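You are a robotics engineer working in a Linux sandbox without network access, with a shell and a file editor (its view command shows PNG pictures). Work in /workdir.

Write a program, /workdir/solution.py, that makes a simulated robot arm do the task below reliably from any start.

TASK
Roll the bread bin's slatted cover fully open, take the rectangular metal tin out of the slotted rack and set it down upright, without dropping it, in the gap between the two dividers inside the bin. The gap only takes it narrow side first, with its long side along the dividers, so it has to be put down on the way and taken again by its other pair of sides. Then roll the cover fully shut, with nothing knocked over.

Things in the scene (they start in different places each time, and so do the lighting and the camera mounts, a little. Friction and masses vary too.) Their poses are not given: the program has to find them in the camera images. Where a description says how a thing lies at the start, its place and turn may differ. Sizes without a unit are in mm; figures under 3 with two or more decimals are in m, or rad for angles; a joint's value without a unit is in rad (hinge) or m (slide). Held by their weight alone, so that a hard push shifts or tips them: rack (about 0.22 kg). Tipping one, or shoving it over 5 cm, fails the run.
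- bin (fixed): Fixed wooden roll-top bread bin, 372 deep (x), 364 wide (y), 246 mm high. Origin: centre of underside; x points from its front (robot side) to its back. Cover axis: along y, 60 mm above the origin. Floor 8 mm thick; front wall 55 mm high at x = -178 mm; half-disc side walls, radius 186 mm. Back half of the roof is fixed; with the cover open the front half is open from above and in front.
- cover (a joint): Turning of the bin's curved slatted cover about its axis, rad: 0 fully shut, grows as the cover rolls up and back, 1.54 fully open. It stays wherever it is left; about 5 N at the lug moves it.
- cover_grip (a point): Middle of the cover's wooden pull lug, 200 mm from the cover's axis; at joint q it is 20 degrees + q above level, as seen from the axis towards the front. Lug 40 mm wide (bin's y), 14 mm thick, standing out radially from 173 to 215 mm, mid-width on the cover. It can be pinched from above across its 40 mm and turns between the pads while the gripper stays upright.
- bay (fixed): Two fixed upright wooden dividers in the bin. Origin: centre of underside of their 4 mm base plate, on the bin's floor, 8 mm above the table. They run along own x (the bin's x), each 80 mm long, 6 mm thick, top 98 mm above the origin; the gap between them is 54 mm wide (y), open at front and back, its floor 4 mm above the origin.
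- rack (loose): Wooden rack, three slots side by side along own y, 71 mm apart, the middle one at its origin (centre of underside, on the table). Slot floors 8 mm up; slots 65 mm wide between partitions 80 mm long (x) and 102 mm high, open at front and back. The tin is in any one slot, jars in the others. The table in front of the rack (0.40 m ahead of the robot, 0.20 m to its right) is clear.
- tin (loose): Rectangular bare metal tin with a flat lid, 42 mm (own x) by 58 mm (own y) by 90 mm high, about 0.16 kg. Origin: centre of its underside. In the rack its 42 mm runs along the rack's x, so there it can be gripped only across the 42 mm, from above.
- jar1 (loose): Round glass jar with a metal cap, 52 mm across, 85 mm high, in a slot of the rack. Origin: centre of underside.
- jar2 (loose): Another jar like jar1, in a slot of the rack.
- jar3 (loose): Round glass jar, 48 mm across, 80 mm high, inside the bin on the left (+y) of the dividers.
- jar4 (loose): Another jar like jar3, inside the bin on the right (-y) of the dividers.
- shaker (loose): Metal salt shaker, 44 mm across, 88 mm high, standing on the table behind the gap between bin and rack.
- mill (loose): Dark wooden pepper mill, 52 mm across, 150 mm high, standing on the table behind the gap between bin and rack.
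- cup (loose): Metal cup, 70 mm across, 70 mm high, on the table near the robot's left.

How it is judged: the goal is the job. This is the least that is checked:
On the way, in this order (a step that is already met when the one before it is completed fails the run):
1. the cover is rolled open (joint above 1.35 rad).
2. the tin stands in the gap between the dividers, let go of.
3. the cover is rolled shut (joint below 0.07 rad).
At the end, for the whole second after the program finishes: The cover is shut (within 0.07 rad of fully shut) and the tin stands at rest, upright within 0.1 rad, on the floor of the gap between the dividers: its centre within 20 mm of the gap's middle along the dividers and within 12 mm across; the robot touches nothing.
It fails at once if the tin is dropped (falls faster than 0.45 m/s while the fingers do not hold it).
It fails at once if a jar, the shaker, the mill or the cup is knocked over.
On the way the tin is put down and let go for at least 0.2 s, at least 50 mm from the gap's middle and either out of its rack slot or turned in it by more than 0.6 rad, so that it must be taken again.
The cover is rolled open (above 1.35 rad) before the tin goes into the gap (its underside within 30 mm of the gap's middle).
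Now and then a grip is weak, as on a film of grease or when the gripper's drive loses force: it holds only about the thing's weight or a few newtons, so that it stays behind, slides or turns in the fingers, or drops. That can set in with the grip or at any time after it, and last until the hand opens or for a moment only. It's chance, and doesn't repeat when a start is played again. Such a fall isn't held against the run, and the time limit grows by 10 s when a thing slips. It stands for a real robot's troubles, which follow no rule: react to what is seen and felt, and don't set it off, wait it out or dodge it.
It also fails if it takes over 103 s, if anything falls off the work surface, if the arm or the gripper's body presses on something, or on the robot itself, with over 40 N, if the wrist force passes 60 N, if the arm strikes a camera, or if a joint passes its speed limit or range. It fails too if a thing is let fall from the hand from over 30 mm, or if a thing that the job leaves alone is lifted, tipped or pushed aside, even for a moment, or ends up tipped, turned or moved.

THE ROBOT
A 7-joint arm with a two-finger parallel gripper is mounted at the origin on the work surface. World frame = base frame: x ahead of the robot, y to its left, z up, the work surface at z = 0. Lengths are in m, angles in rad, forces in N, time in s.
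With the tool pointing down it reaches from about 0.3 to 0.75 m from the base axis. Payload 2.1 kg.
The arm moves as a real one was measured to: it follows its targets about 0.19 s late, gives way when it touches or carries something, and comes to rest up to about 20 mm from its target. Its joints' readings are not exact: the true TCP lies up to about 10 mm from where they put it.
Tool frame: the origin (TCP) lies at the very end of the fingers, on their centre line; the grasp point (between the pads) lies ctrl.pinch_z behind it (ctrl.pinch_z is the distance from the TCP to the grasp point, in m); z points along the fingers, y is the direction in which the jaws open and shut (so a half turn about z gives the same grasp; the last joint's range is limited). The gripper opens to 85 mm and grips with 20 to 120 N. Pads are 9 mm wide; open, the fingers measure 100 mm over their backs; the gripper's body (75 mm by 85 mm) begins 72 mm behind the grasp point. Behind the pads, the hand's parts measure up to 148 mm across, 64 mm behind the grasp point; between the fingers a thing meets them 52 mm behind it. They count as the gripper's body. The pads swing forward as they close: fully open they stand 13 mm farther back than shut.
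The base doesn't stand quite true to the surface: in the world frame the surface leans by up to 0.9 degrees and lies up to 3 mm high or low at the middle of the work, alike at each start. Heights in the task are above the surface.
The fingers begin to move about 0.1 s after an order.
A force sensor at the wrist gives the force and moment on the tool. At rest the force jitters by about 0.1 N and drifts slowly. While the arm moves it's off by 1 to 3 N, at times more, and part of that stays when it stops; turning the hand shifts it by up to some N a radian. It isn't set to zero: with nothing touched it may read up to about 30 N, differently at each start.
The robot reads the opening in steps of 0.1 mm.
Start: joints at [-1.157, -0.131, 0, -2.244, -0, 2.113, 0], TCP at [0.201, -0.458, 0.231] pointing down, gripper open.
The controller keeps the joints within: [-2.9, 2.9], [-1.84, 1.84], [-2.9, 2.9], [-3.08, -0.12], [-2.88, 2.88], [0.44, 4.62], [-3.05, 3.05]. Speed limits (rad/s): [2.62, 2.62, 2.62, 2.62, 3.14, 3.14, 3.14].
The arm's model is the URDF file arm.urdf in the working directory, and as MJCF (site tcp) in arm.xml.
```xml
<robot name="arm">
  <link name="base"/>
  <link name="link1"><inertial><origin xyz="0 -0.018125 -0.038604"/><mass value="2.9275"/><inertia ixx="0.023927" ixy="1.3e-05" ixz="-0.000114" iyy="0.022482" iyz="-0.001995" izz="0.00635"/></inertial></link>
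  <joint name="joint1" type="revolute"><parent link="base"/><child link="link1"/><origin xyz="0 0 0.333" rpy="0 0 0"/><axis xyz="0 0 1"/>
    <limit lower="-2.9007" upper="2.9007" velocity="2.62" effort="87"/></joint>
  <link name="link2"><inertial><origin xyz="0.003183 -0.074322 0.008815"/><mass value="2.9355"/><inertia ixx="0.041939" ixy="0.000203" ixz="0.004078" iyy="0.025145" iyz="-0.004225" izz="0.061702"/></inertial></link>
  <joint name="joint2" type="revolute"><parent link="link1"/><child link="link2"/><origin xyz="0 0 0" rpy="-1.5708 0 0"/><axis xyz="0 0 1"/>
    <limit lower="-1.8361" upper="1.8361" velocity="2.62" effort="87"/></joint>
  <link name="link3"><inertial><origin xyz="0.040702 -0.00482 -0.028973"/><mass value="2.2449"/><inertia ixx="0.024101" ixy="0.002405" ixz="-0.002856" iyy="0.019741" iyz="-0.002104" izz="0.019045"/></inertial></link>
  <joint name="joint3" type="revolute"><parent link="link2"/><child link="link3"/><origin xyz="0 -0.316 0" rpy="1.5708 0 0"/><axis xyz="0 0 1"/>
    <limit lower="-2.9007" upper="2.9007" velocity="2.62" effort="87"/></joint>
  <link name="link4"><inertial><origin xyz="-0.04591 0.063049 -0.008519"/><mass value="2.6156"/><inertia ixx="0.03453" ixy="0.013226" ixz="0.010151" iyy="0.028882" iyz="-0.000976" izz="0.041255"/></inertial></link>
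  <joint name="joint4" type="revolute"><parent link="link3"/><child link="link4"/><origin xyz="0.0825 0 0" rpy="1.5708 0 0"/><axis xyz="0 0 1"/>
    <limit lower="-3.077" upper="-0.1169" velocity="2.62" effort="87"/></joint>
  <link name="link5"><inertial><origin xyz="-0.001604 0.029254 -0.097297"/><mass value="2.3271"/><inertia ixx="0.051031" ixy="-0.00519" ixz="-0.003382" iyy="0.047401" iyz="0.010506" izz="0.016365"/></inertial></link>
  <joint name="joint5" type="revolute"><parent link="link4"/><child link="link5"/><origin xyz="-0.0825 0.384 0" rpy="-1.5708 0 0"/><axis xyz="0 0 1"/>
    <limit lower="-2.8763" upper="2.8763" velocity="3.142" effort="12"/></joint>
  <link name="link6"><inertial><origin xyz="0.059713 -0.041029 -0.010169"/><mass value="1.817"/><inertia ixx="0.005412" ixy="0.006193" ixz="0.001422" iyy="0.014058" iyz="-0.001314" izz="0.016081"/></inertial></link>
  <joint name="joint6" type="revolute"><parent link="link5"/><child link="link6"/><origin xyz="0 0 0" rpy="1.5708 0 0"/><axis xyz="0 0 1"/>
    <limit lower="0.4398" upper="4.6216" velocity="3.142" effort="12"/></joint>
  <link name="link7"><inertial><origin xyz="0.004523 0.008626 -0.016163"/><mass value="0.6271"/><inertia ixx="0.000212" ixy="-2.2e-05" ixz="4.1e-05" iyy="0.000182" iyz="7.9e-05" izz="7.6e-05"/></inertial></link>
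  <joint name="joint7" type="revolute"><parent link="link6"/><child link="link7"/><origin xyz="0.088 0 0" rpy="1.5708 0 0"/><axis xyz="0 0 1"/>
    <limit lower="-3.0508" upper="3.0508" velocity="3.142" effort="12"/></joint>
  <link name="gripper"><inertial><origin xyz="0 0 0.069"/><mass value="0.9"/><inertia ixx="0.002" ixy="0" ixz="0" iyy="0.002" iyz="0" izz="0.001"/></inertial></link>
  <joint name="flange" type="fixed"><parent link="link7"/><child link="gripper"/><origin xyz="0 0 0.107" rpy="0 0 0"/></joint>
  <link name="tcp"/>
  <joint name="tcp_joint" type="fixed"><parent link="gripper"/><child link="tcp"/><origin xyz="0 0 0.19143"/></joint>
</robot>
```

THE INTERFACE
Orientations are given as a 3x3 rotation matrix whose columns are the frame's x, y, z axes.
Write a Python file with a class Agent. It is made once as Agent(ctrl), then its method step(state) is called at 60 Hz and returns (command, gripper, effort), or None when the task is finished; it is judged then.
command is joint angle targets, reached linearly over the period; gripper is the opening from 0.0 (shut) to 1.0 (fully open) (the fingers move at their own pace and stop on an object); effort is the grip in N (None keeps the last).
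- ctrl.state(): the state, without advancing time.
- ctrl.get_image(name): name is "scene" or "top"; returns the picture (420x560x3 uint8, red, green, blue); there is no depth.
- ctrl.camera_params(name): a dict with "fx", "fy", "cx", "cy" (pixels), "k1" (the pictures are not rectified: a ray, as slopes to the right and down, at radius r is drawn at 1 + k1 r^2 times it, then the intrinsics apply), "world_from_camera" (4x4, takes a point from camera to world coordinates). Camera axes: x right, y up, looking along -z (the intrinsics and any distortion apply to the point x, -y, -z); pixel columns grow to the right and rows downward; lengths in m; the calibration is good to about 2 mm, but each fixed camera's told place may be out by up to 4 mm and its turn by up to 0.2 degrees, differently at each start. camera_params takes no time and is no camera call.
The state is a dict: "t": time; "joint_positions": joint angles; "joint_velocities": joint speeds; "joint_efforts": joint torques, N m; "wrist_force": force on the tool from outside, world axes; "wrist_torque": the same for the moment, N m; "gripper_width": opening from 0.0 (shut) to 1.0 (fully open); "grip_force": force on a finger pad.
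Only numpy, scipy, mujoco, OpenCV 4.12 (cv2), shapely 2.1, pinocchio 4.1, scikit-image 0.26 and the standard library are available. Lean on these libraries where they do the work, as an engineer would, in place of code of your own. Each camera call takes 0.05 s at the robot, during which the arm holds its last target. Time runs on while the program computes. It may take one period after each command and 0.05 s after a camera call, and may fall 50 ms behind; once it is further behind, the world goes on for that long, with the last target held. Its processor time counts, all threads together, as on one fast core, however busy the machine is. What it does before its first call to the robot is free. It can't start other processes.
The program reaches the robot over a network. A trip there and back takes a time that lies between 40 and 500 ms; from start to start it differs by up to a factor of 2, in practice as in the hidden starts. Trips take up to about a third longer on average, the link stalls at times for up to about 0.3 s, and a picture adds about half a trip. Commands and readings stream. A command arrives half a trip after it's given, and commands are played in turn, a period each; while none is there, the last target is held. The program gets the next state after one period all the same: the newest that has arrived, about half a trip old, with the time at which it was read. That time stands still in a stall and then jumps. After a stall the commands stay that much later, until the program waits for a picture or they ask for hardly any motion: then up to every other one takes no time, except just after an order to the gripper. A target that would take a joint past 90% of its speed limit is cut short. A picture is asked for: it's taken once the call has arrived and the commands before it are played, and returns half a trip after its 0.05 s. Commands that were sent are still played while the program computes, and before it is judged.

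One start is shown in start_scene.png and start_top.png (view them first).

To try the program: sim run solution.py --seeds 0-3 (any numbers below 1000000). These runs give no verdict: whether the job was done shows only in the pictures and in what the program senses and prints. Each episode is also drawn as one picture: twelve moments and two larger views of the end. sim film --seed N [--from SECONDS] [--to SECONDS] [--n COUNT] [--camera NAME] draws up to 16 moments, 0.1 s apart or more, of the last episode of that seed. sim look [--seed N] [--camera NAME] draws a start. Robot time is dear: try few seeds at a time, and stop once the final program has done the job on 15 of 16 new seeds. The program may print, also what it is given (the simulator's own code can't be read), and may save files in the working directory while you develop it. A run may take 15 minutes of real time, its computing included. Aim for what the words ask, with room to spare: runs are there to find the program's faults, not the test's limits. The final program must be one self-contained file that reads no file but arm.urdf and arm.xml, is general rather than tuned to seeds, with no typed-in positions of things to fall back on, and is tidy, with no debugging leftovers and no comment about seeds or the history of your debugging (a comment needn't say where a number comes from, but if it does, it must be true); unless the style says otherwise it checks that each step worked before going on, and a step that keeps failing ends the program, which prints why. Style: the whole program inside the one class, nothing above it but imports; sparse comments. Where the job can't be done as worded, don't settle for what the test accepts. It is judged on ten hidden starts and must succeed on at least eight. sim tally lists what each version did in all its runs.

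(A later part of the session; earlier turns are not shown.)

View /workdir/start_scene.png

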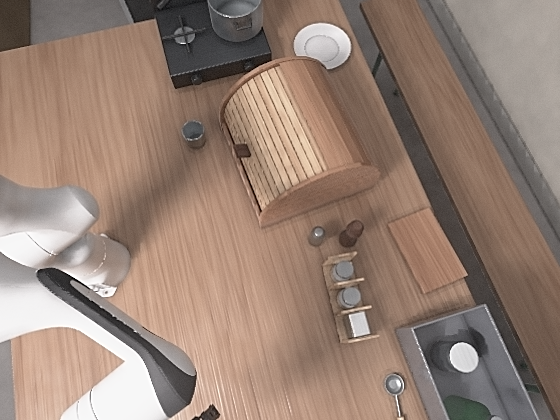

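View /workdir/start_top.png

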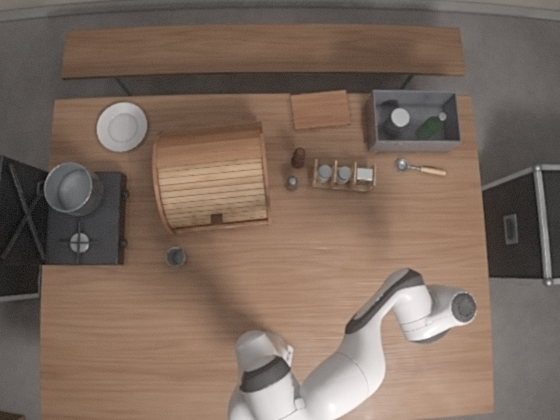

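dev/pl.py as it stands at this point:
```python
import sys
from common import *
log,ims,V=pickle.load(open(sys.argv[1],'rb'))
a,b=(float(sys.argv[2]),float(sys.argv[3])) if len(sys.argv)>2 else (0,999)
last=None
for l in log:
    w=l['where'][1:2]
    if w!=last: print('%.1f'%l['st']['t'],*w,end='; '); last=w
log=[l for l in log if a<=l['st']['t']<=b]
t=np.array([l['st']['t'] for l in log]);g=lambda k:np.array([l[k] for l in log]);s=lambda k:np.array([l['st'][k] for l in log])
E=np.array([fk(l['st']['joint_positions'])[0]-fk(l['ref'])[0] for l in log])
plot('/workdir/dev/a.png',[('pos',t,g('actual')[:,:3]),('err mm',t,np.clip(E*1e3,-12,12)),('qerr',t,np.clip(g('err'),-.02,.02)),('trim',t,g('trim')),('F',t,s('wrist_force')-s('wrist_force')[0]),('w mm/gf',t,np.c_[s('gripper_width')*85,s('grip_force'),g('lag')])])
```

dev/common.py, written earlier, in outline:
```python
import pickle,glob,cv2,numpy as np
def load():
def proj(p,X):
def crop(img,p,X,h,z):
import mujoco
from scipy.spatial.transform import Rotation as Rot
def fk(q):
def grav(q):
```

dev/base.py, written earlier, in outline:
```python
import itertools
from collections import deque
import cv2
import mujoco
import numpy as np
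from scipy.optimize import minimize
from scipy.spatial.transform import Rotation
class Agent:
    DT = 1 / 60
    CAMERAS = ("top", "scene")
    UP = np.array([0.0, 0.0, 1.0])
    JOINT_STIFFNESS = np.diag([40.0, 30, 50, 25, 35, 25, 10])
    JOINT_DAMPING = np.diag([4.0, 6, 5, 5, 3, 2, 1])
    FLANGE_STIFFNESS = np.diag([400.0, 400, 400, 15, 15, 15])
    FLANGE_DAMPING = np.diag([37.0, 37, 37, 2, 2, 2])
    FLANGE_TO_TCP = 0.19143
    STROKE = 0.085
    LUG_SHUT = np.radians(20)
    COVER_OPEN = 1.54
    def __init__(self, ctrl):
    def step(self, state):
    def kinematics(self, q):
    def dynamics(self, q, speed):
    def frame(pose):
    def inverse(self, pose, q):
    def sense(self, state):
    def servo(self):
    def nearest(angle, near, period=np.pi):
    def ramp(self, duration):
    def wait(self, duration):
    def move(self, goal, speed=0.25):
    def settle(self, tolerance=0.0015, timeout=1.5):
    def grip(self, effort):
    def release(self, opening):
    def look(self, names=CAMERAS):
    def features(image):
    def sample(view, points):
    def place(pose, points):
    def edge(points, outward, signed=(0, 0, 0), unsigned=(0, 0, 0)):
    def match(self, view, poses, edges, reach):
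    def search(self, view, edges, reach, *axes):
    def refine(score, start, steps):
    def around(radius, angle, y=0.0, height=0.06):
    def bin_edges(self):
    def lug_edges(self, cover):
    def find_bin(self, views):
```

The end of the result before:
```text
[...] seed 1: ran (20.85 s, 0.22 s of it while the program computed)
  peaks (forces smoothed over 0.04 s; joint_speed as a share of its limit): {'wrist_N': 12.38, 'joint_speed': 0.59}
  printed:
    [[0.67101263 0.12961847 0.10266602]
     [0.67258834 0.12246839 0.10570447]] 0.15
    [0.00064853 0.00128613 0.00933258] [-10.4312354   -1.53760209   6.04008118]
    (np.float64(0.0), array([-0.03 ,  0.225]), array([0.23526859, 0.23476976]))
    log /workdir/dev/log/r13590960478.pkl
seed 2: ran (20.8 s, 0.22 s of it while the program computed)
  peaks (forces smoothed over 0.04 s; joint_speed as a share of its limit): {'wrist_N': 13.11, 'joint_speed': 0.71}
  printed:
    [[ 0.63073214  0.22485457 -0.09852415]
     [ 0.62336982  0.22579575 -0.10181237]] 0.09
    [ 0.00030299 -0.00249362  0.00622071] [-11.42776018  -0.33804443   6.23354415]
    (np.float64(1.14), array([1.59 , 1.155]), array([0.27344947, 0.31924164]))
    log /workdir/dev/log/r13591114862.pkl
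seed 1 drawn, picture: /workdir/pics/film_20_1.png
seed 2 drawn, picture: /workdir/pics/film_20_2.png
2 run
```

```bash
cd /workdir; python3 dev/pl.py dev/log/r13590960478.pkl; cat > dev/v5.py <<'E'
import sys
from common import *
rows=[]
for f in sys.argv[1:]:
    log,ims,V=pickle.load(open(f,'rb'))
    r=[]
    for k,(i,n,im,p) in enumerate(ims[2:]):
        X=log[i]['actual'][:3] if k<2 else [.6,.17,.15]
        r.append(crop(im,p,X,*((36,7) if k<2 else (84,3))))
    rows.append(np.hstack(r))
cv2.imwrite('dev/b.png',np.vstack(rows))
E
python3 dev/v5.py dev/log/r1359*
```

View /workdir/dev/a.png

View /workdir/dev/b.png

```text
0.0 move; 2.6 settle; 3.8 move; 5.4 settle; 5.5 grip; 6.3; 13.4 wait; 14.0 move; 14.5 wait; 14.8 release; 15.3 move; 17.7 settle; 18.9;
```

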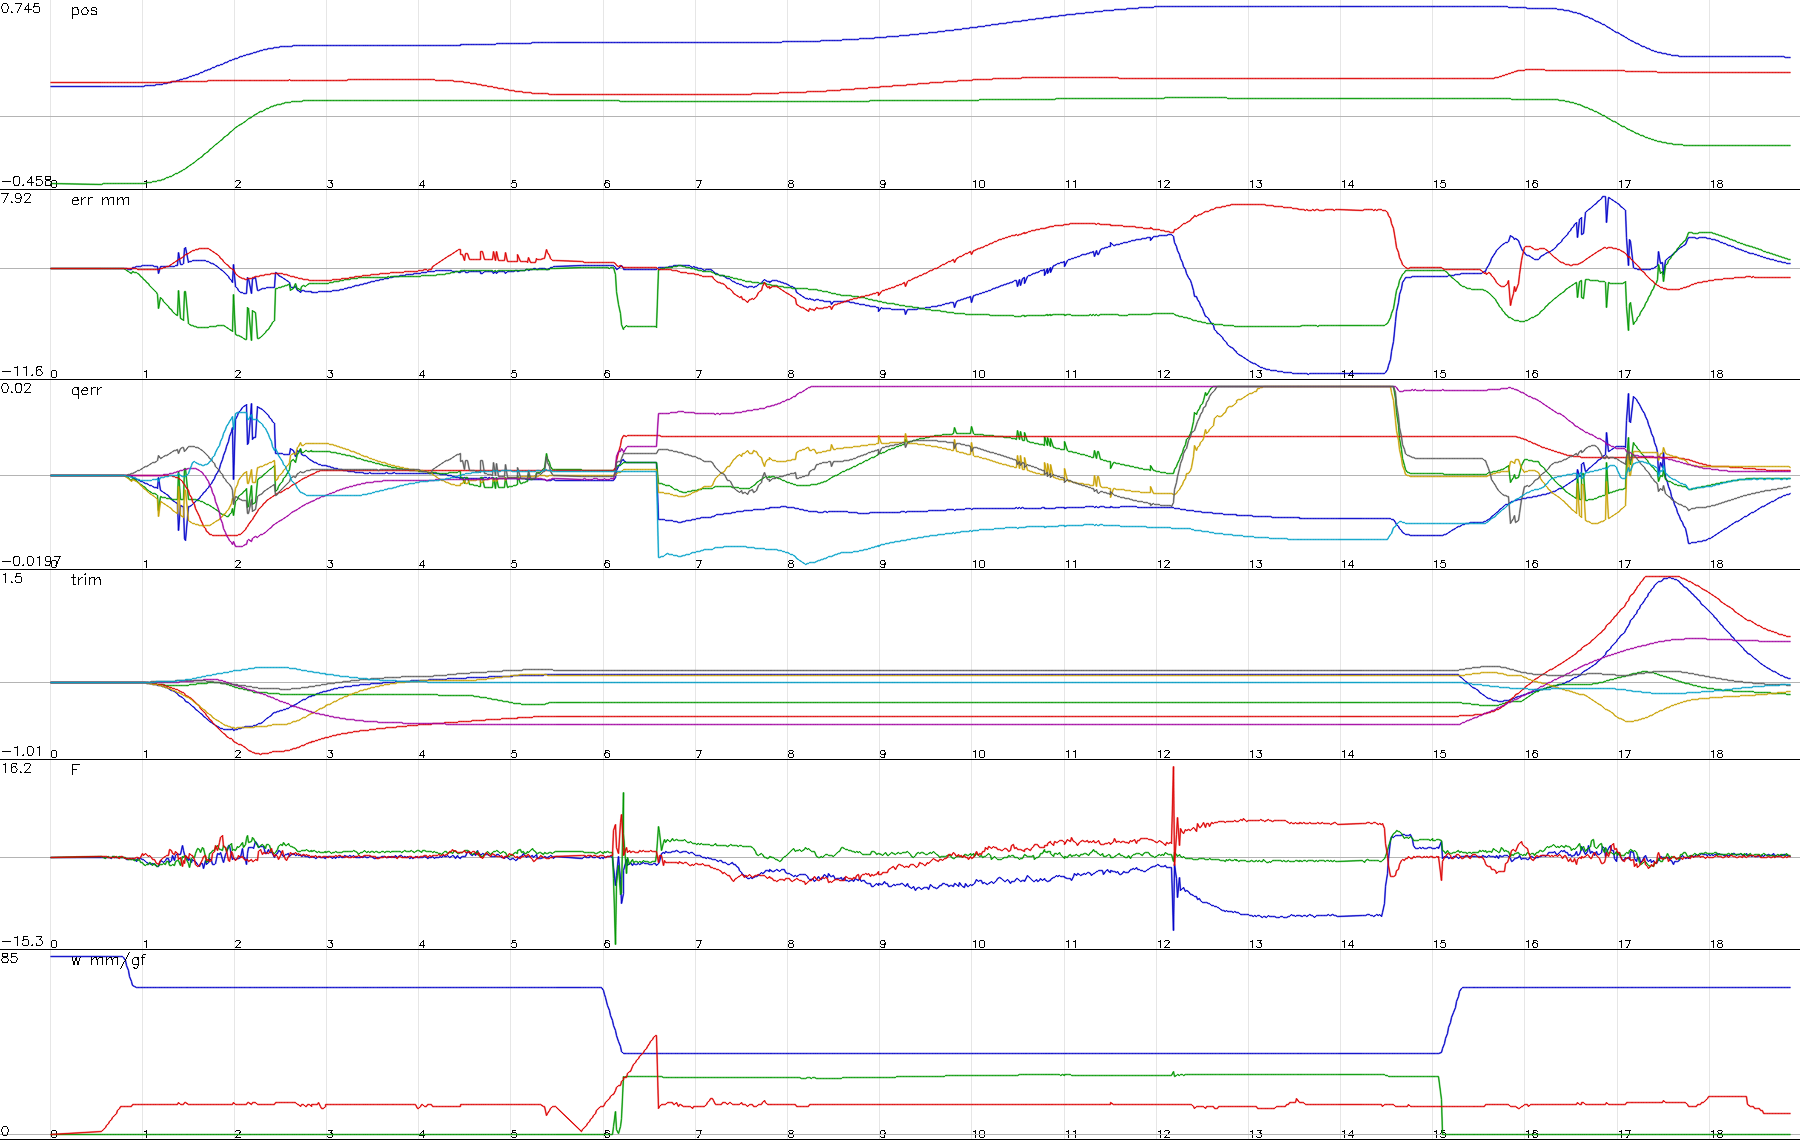

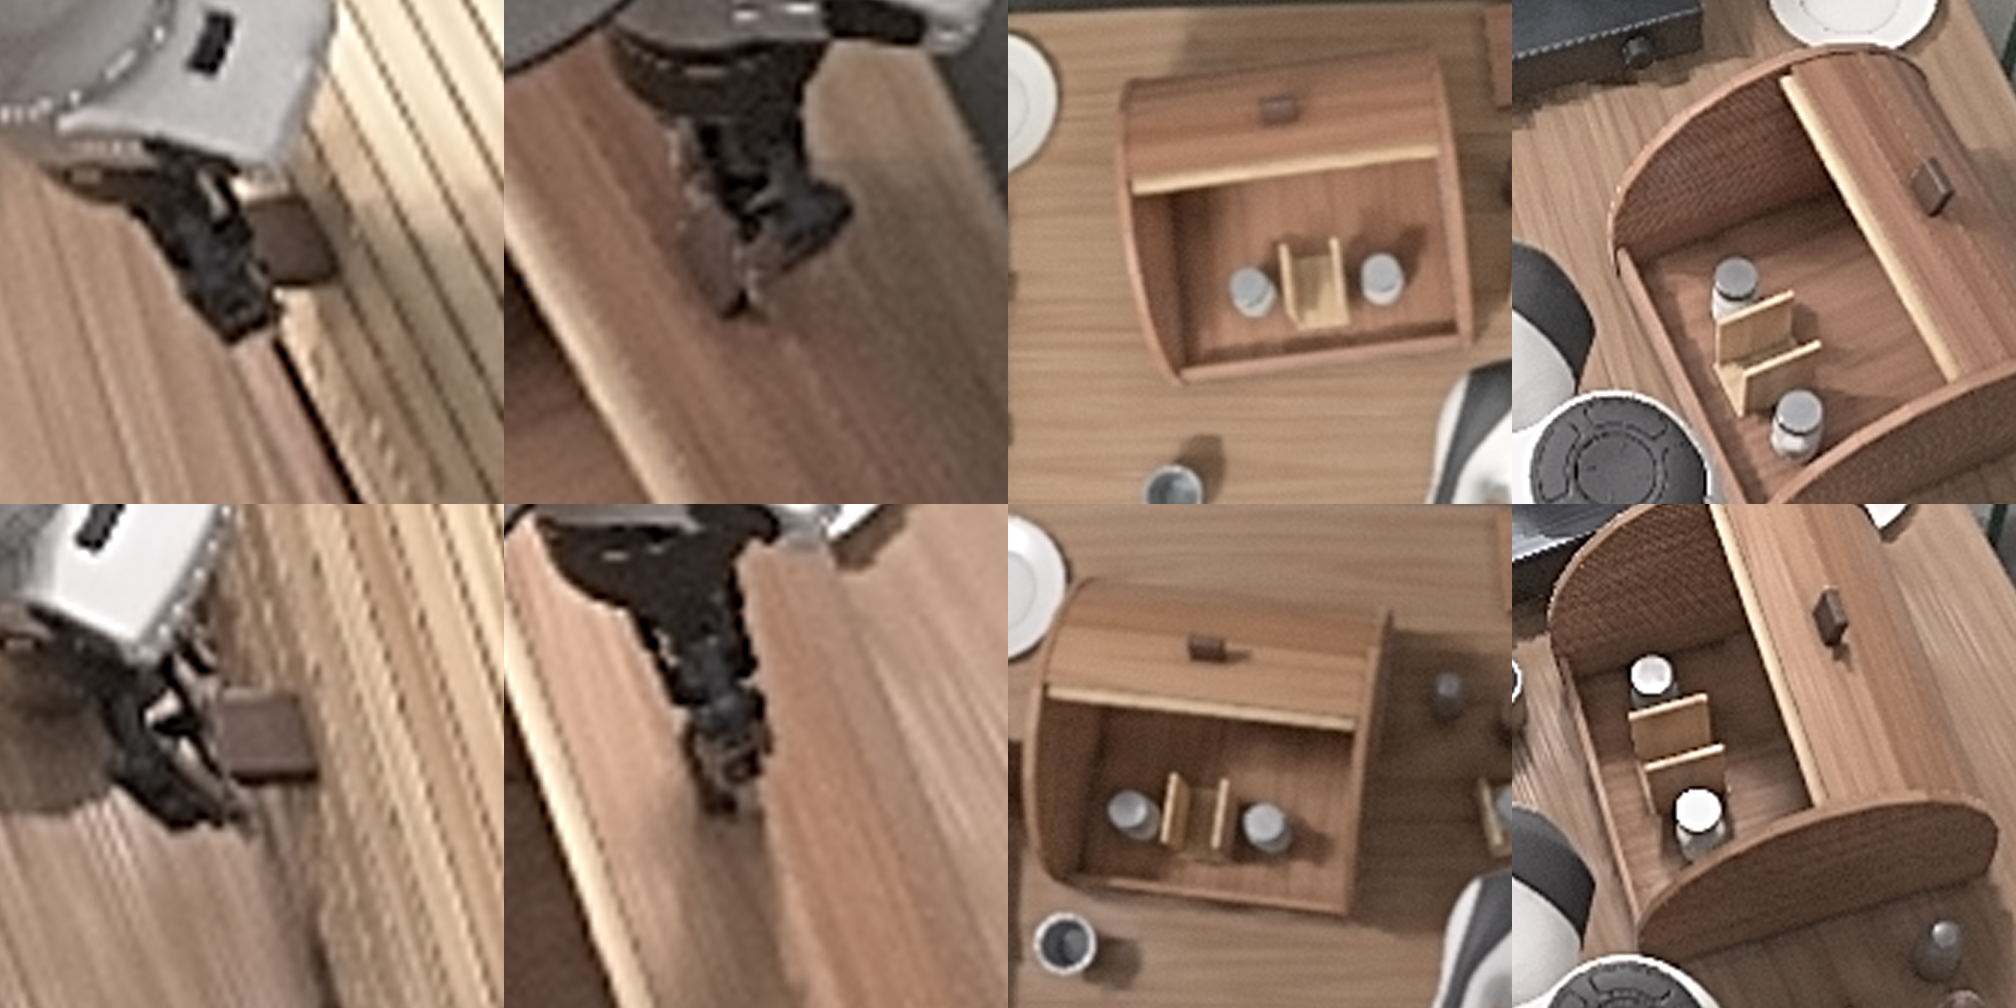

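```bash
cd /workdir; cat > dev/id5.py <<'E'
from common import *
from scipy.signal import savgol_filter as sg
np.set_printoptions(precision=3,suppress=True,linewidth=170)
Q,V,R,G,AA=[],[],[],[],[]
for f in sorted(glob.glob('dev/log/*.pkl')):
    log=pickle.load(open(f,'rb'))[0]; S=[l[0] if isinstance(l,tuple) else l['st'] for l in log]
    ok=np.array([s['grip_force']==0 for s in S]); t=np.array([s['t'] for s in S]); bad=np.convolve(np.abs(np.diff(t,prepend=0)-1/60)>.01,np.ones(11),'same')>0
    q,v,tau=(np.array([s[k] for s in S]) for k in('joint_positions','joint_velocities','joint_efforts')); a=sg(v,9,2,deriv=1,delta=1/60,axis=0)
    for i in np.where(ok&~bad)[0][::2]:
        d.qpos[:]=q[i];d.qvel[:]=v[i];d.qacc[:]=a[i];mujoco.mj_inverse(m,d); R.append(tau[i]-d.qfrc_inverse);G.append(grav(q[i]));Q.append(q[i]);V.append(v[i]);AA.append(a[i])
Q,V,R,G,AA=map(np.array,(Q,V,R,G,AA))
for j in range(7):
    k=(np.abs(V[:,j])>.008)&(np.abs(V).max(1)<.5); s=np.sign(V[k,j]);g=G[k,j]; print(j,(s>0).sum(),(s<0).sum())
    for A in (np.c_[s,s*0+1],np.c_[s,s*0+1,Q[k,j]],np.c_[s,s*0+1,g,s*np.abs(g)],np.c_[s,s*0+1,g,s*np.abs(g),Q[k,j]],np.c_[s,s*0+1,g,s*np.abs(g),Q[k,j],V[k,j]]):
        x=np.linalg.lstsq(A,R[k,j],rcond=1e-9)[0];print('  ',x,round((A@x-R[k,j]).std(),3))
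E
python3 dev/id5.py
cat >> dev/base.py <<'E'

    def box_edges(self, half_x, half_y, height, signed, count=7):
        along = np.linspace(-0.8, 0.8, count)[:, None]
        return np.vstack([self.edge(side * out * (half_x, half_y, 0) + along * run * (half_x, half_y, 0) + height * self.UP,
                                    side * out, signed)
                          for out, run in (np.eye(3)[:2], np.eye(3)[1::-1]) for side in (-1, 1)])

    def disc_edges(self, radius, height, signed, y=0.0):
        turn = np.linspace(0, 2 * np.pi, 16, endpoint=False)
        outward = np.c_[np.cos(turn), np.sin(turn), 0 * turn]
        return self.edge(radius * outward + (0, y, height), outward, signed)

    def strip_edges(self, middles, height, signed):
        """The top faces of 6 x 80 mm boards that run along x."""
        return np.vstack([self.edge(np.linspace((-0.036, y + side * 0.003, height), (0.036, y + side * 0.003, height), 8),
                                    (0, side, 0), signed) for y in middles for side in (-1, 1)])

    def find_rack(self, views):
        slots = (-0.071, 0.0, 0.071)
        lids = np.vstack([self.disc_edges(0.024, 0.095, (0, 0.2, 1), y) for y in slots])
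        boards = self.strip_edges(0.071 * np.arange(-1.5, 2), 0.102, (0.2, 1, 0))
        pose = self.search(views[0], lids[::2], 0.011, np.arange(0.42, 0.78, 0.01), np.arange(-0.48, -0.04, 0.01),
                           np.arange(-0.6, 0.61, 0.1))
        both = np.vstack([lids, boards])
        out = []
        for view in views:
            pose, _ = self.refine(lambda p: self.match(view, p, lids, 0.008)[0], pose, (0.004, 0.004, 0.05))
            pose, score = self.refine(lambda p: self.match(view, p, both, 0.003)[0], pose, (0.002, 0.002, 0.02))
            lid, cap = self.box_edges(0.021, 0.029, 0.098, (0, 0.5, 1)), self.disc_edges(0.023, 0.093, (0, 0.5, 1))
            fits = []
            for y in slots:
                start = np.r_[self.place(pose, [(0, y, 0)])[0, :2], pose[2]]
                tin, s1 = self.refine(lambda p: self.match(view, np.r_[p, pose[2]], lid, 0.003)[0], start[:2], (0.003, 0.003))
                _, s2 = self.refine(lambda p: self.match(view, np.r_[p, 0], cap, 0.003)[0], start[:2], (0.003, 0.003))
                fits.append((*tin, s1 - s2, s1))
            out.append((pose, score, np.array(fits)))
        return out

    def bay_edges(self):
        tops = self.strip_edges((-0.03, 0.03), 0.106, (0.3, 1, 0))
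        pale = (1, 0.3, 0)
        return np.vstack([tops,
            self.edge(np.linspace((-0.036, 0.033, 0.106), (0.036, 0.033, 0.106), 8), (0, 1, 0), pale),
            self.edge(np.linspace((-0.036, -0.033, 0.008), (0.036, -0.033, 0.008), 4), (0, -1, 0), pale),
            self.edge(np.linspace((-0.04, -0.03, 0.01), (-0.04, 0.03, 0.01), 6), (-1, 0, 0), pale)]
            + [self.edge(np.linspace((x, y, 0.06), (x, y, 0.104), 4), (np.sign(x), 0, 0), pale) for x in (-0.04, 0.04) for y in (-0.03, 0.03)])

    def find_bay(self, views, bins):
        edges = self.bay_edges()
        spots = np.array(list(itertools.product(np.arange(-0.14, -0.04, 0.005), np.arange(-0.1, 0.1, 0.002), [0])))
        def score(view, pose, spots, reach):
            world = self.place(pose, spots)
            world[:, 2] = pose[2]
            return self.match(view, world, edges, reach)
        start = spots[sum(score(*pair, spots, 0.004) for pair in zip(views, bins)).argmax(), :2]
        return [self.refine(lambda p: score(*pair, [(*p, 0)], 0.003)[0], start, (0.003, 0.002)) for pair in zip(views, bins)]
E
cat > dev/t3.py <<'E'
import os,time;os.chdir('/workdir')
from common import *
from base import Agent
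np.set_printoptions(precision=3,suppress=True,linewidth=170)
Agent.job=lambda s:None;A=Agent(None);ims=[]
def ov(im,p,pose,X,h,z):
    C=A.place(pose,[X.mean(0)])[0];c=crop(im,p,C,h,z);u=proj(p,C)
    for v in proj(p,A.place(pose,X)): cv2.circle(c,tuple(np.round((v-u+h)*z).astype(int)),1,(255,0,0),-1)
    return c
for e in load():
    t=time.time()
    V=[(e[n]['p'],A.features(e[n]['imgs'][0])) for n in A.CAMERAS]
    o=A.find_rack(V); k=(o[0][2][:,2]+o[1][2][:,2]).argmax()
    loc=[Rot.from_euler('z',-x[0][2]).apply(np.r_[x[2][k,:2]-x[0][:2],0])[:2]*1e3-[0,71*(k-1)] for x in o]
    print(o[0][0],(o[1][0]-o[0][0])*1e3,round(o[0][1],2),round(o[1][1],2),o[0][2][:,2],o[1][2][:,2],loc[0].round(1),loc[1].round(1),round(time.time()-t,2))
    ims.append(np.vstack([ov(e[n]['imgs'][0],e[n]['p'],np.r_[x[2][k,:2],x[0][2]],A.box_edges(.021,.029,.098,0)[:,:3],20,6) for n,x in zip(A.CAMERAS,o)]))
B=[]
for f in sorted(glob.glob('dev/log/r*.pkl')):
    log,I,_=pickle.load(open(f,'rb'))
    P,_=A.find_bin([(p,A.features(im)) for _,n,im,p in I[:2]])
    o=A.find_bay([(p,A.features(im)) for _,n,im,p in I[4:6]],P); print(o)
    for (_,n,im,p),b,x in zip(I[4:6],P,o): B.append(ov(im,p,np.r_[A.place(b,[(*x[0],0)])[0,:2],b[2]],A.bay_edges()[:,:3],30,8))
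cv2.imwrite('dev/a.png',np.vstack([np.hstack(ims[:8]),np.hstack(ims[8:16]),np.hstack(B[:4])]))
E
python3 dev/t3.py
```

View /workdir/dev/a.png

```text
0 365 267
   [ 0.922 -0.465] 0.135
   [ 0.904 -0.485 -0.171] 0.108
   [ 0.922 -0.465  0.     0.   ] 0.135
   [ 0.904 -0.485  0.     0.    -0.171] 0.108
   [ 0.942 -0.472  0.     0.    -0.185 -0.451] 0.095
1 256 495
   [ 1.132 -1.339] 0.379
   [ 1.087 -1.464 -1.204] 0.204
   [ 0.759 -0.402  0.034  0.012] 0.151
   [0.776 0.771 0.073 0.01  1.305] 0.143
   [ 0.784  0.744  0.072  0.01   1.269 -0.062] 0.143
2 23 52
   [0.754 0.253] 0.175
   [  0.701   0.191 -17.524] 0.166
   [ 0.567  0.262 -0.275  1.07 ] 0.146
   [  0.567   0.194  -0.409   0.952 -12.033] 0.144
   [  0.635   0.16   -0.493   0.878 -15.109  -3.295] 0.141
3 342 575
   [0.917 0.997] 0.117
   [0.918 1.024 0.013] 0.116
   [ 0.282 -0.338  0.057  0.027] 0.101
   [ 0.305 -0.752  0.07   0.026 -0.062] 0.099
   [ 0.304 -0.746  0.069  0.026 -0.061  0.014] 0.099
4 59 97
   [0.795 0.014] 0.132
   [ 0.803 -0.003 -0.17 ] 0.131
   [ 1.396 -0.289  0.481 -0.9  ] 0.126
   [ 1.507 -0.271  0.479 -1.071  0.113] 0.126
   [ 1.549 -0.226  0.42  -1.124  0.167 -0.237] 0.126
5 342 301
   [ 0.734 -0.117] 0.072
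   [ 0.73  -0.261  0.069] 0.07
   [ 0.529 -0.288  0.069  0.082] 0.069
   [ 0.567 -0.31   0.052  0.066  0.031] 0.069
   [ 0.589 -0.288  0.036  0.051  0.04   0.12 ] 0.067
6 292 304
   [0.533 0.004] 0.018
   [0.532 0.003 0.002] 0.018
   [0.531 0.005 0.489 0.499] 0.018
   [0.53  0.003 0.499 0.603 0.004] 0.018
   [ 0.544  0.003  0.091 -0.165 -0.004 -0.108] 0.015
[ 0.579 -0.196  0.257] [-7.487  2.71   9.62 ] 0.5 0.83 [ 0.082 -0.156 -0.122] [ 0.363 -0.331 -0.325] [-0.5 -0.2] [0.4 0.3] 0.16
[ 0.499 -0.311  0.102] [-8.793 -2.84   4.056] 0.46 0.79 [ 0.167 -0.237 -0.296] [ 0.386 -0.304 -0.356] [-1.6 -1.1] [-0.4 -1. ] 0.15
[ 0.463 -0.249 -0.258] [-0.668  2.898  4.259] 0.47 0.79 [ 0.116 -0.202 -0.083] [ 0.343 -0.495 -0.431] [-0.6 -0.6] [-1.6  0.5] 0.14
[ 0.58  -0.235 -0.229] [ 3.068 -7.278 -1.178] 0.52 0.79 [-0.279 -0.321  0.107] [-0.495 -0.133  0.251] [-1.7 -0.7] [-2.6  0.2] 0.14
[ 0.528 -0.199 -0.   ] [ 0.448 -1.621  3.069] 0.54 0.81 [-0.251 -0.363  0.099] [-0.328 -0.419  0.342] [-0.5 -1.2] [-1.6  0.6] 0.14
[ 0.543 -0.37   0.259] [-2.32   1.669 -6.321] 0.49 0.77 [-0.218  0.078 -0.045] [-0.342  0.346 -0.294] [-1.2 -0.2] [-0.  -0.4] 0.14
[ 0.591 -0.2   -0.044] [-0.361  3.774 -6.693] 0.45 0.63 [-0.199  0.241 -0.21 ] [-0.087  0.384 -0.105] [-3.1  0.1] [-1.1  0.1] 0.15
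[ 0.58  -0.255  0.464] [2.199 4.047 7.037] 0.4 0.69 [-0.225  0.143 -0.139] [-0.444  0.291 -0.168] [-1.9 -0.5] [-1.1 -0.4] 0.15
[ 0.535 -0.298  0.069] [ 1.879 -0.626 -3.28 ] 0.55 0.79 [-0.285  0.193 -0.136] [-0.289  0.394 -0.266] [-2.4  1. ] [-0.8  0.4] 0.14
[ 0.497 -0.368  0.112] [-7.302  1.831 10.872] 0.49 0.8 [-0.288 -0.317  0.131] [-0.765 -0.211  0.418] [-0.9 -0.4] [ 1.1 -0.3] 0.14
[ 0.503 -0.263  0.396] [2.518 2.311 0.176] 0.53 0.83 [-0.329  0.151 -0.365] [-0.368  0.374 -0.375] [-0.5 -0.6] [-0.2 -0.4] 0.15
[ 0.52  -0.404 -0.424] [  1.739  -0.288 -19.475] 0.46 0.76 [-0.177 -0.242  0.121] [-0.489 -0.313  0.245] [-0.5 -0.7] [-1.4 -0.4] 0.15
[ 0.624 -0.308 -0.427] [ 0.921  1.403 -1.306] 0.43 0.76 [-0.104 -0.248  0.263] [-0.135 -0.107  0.403] [-0.3  0.7] [-0.2  0.4] 0.15
[ 0.503 -0.34   0.078] [ 1.733 -3.579  9.546] 0.52 0.76 [ 0.268 -0.108 -0.18 ] [ 0.461 -0.263 -0.318] [ 1.3 -0.2] [1.1 0. ] 0.15
[ 0.57  -0.293 -0.242] [-4.299 -1.627 -0.311] 0.49 0.81 [ 0.188 -0.259 -0.313] [ 0.4   -0.742 -0.385] [ 0.  -1.9] [ 0.1 -0.4] 0.14
[ 0.51  -0.357  0.406] [-0.594 -3.674  3.205] 0.44 0.77 [-0.291  0.274 -0.099] [-0.329  0.449 -0.25 ] [ 1.3 -0.4] [1.  0.2] 0.14
[(array([-0.091, -0.004]), np.float64(0.4623419169777525)), (array([-0.092, -0.004]), np.float64(0.575928673080599))]
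[(array([-0.087,  0.017]), np.float64(0.5400274025685521)), (array([-0.092,  0.019]), np.float64(0.5545482502343613))]
```

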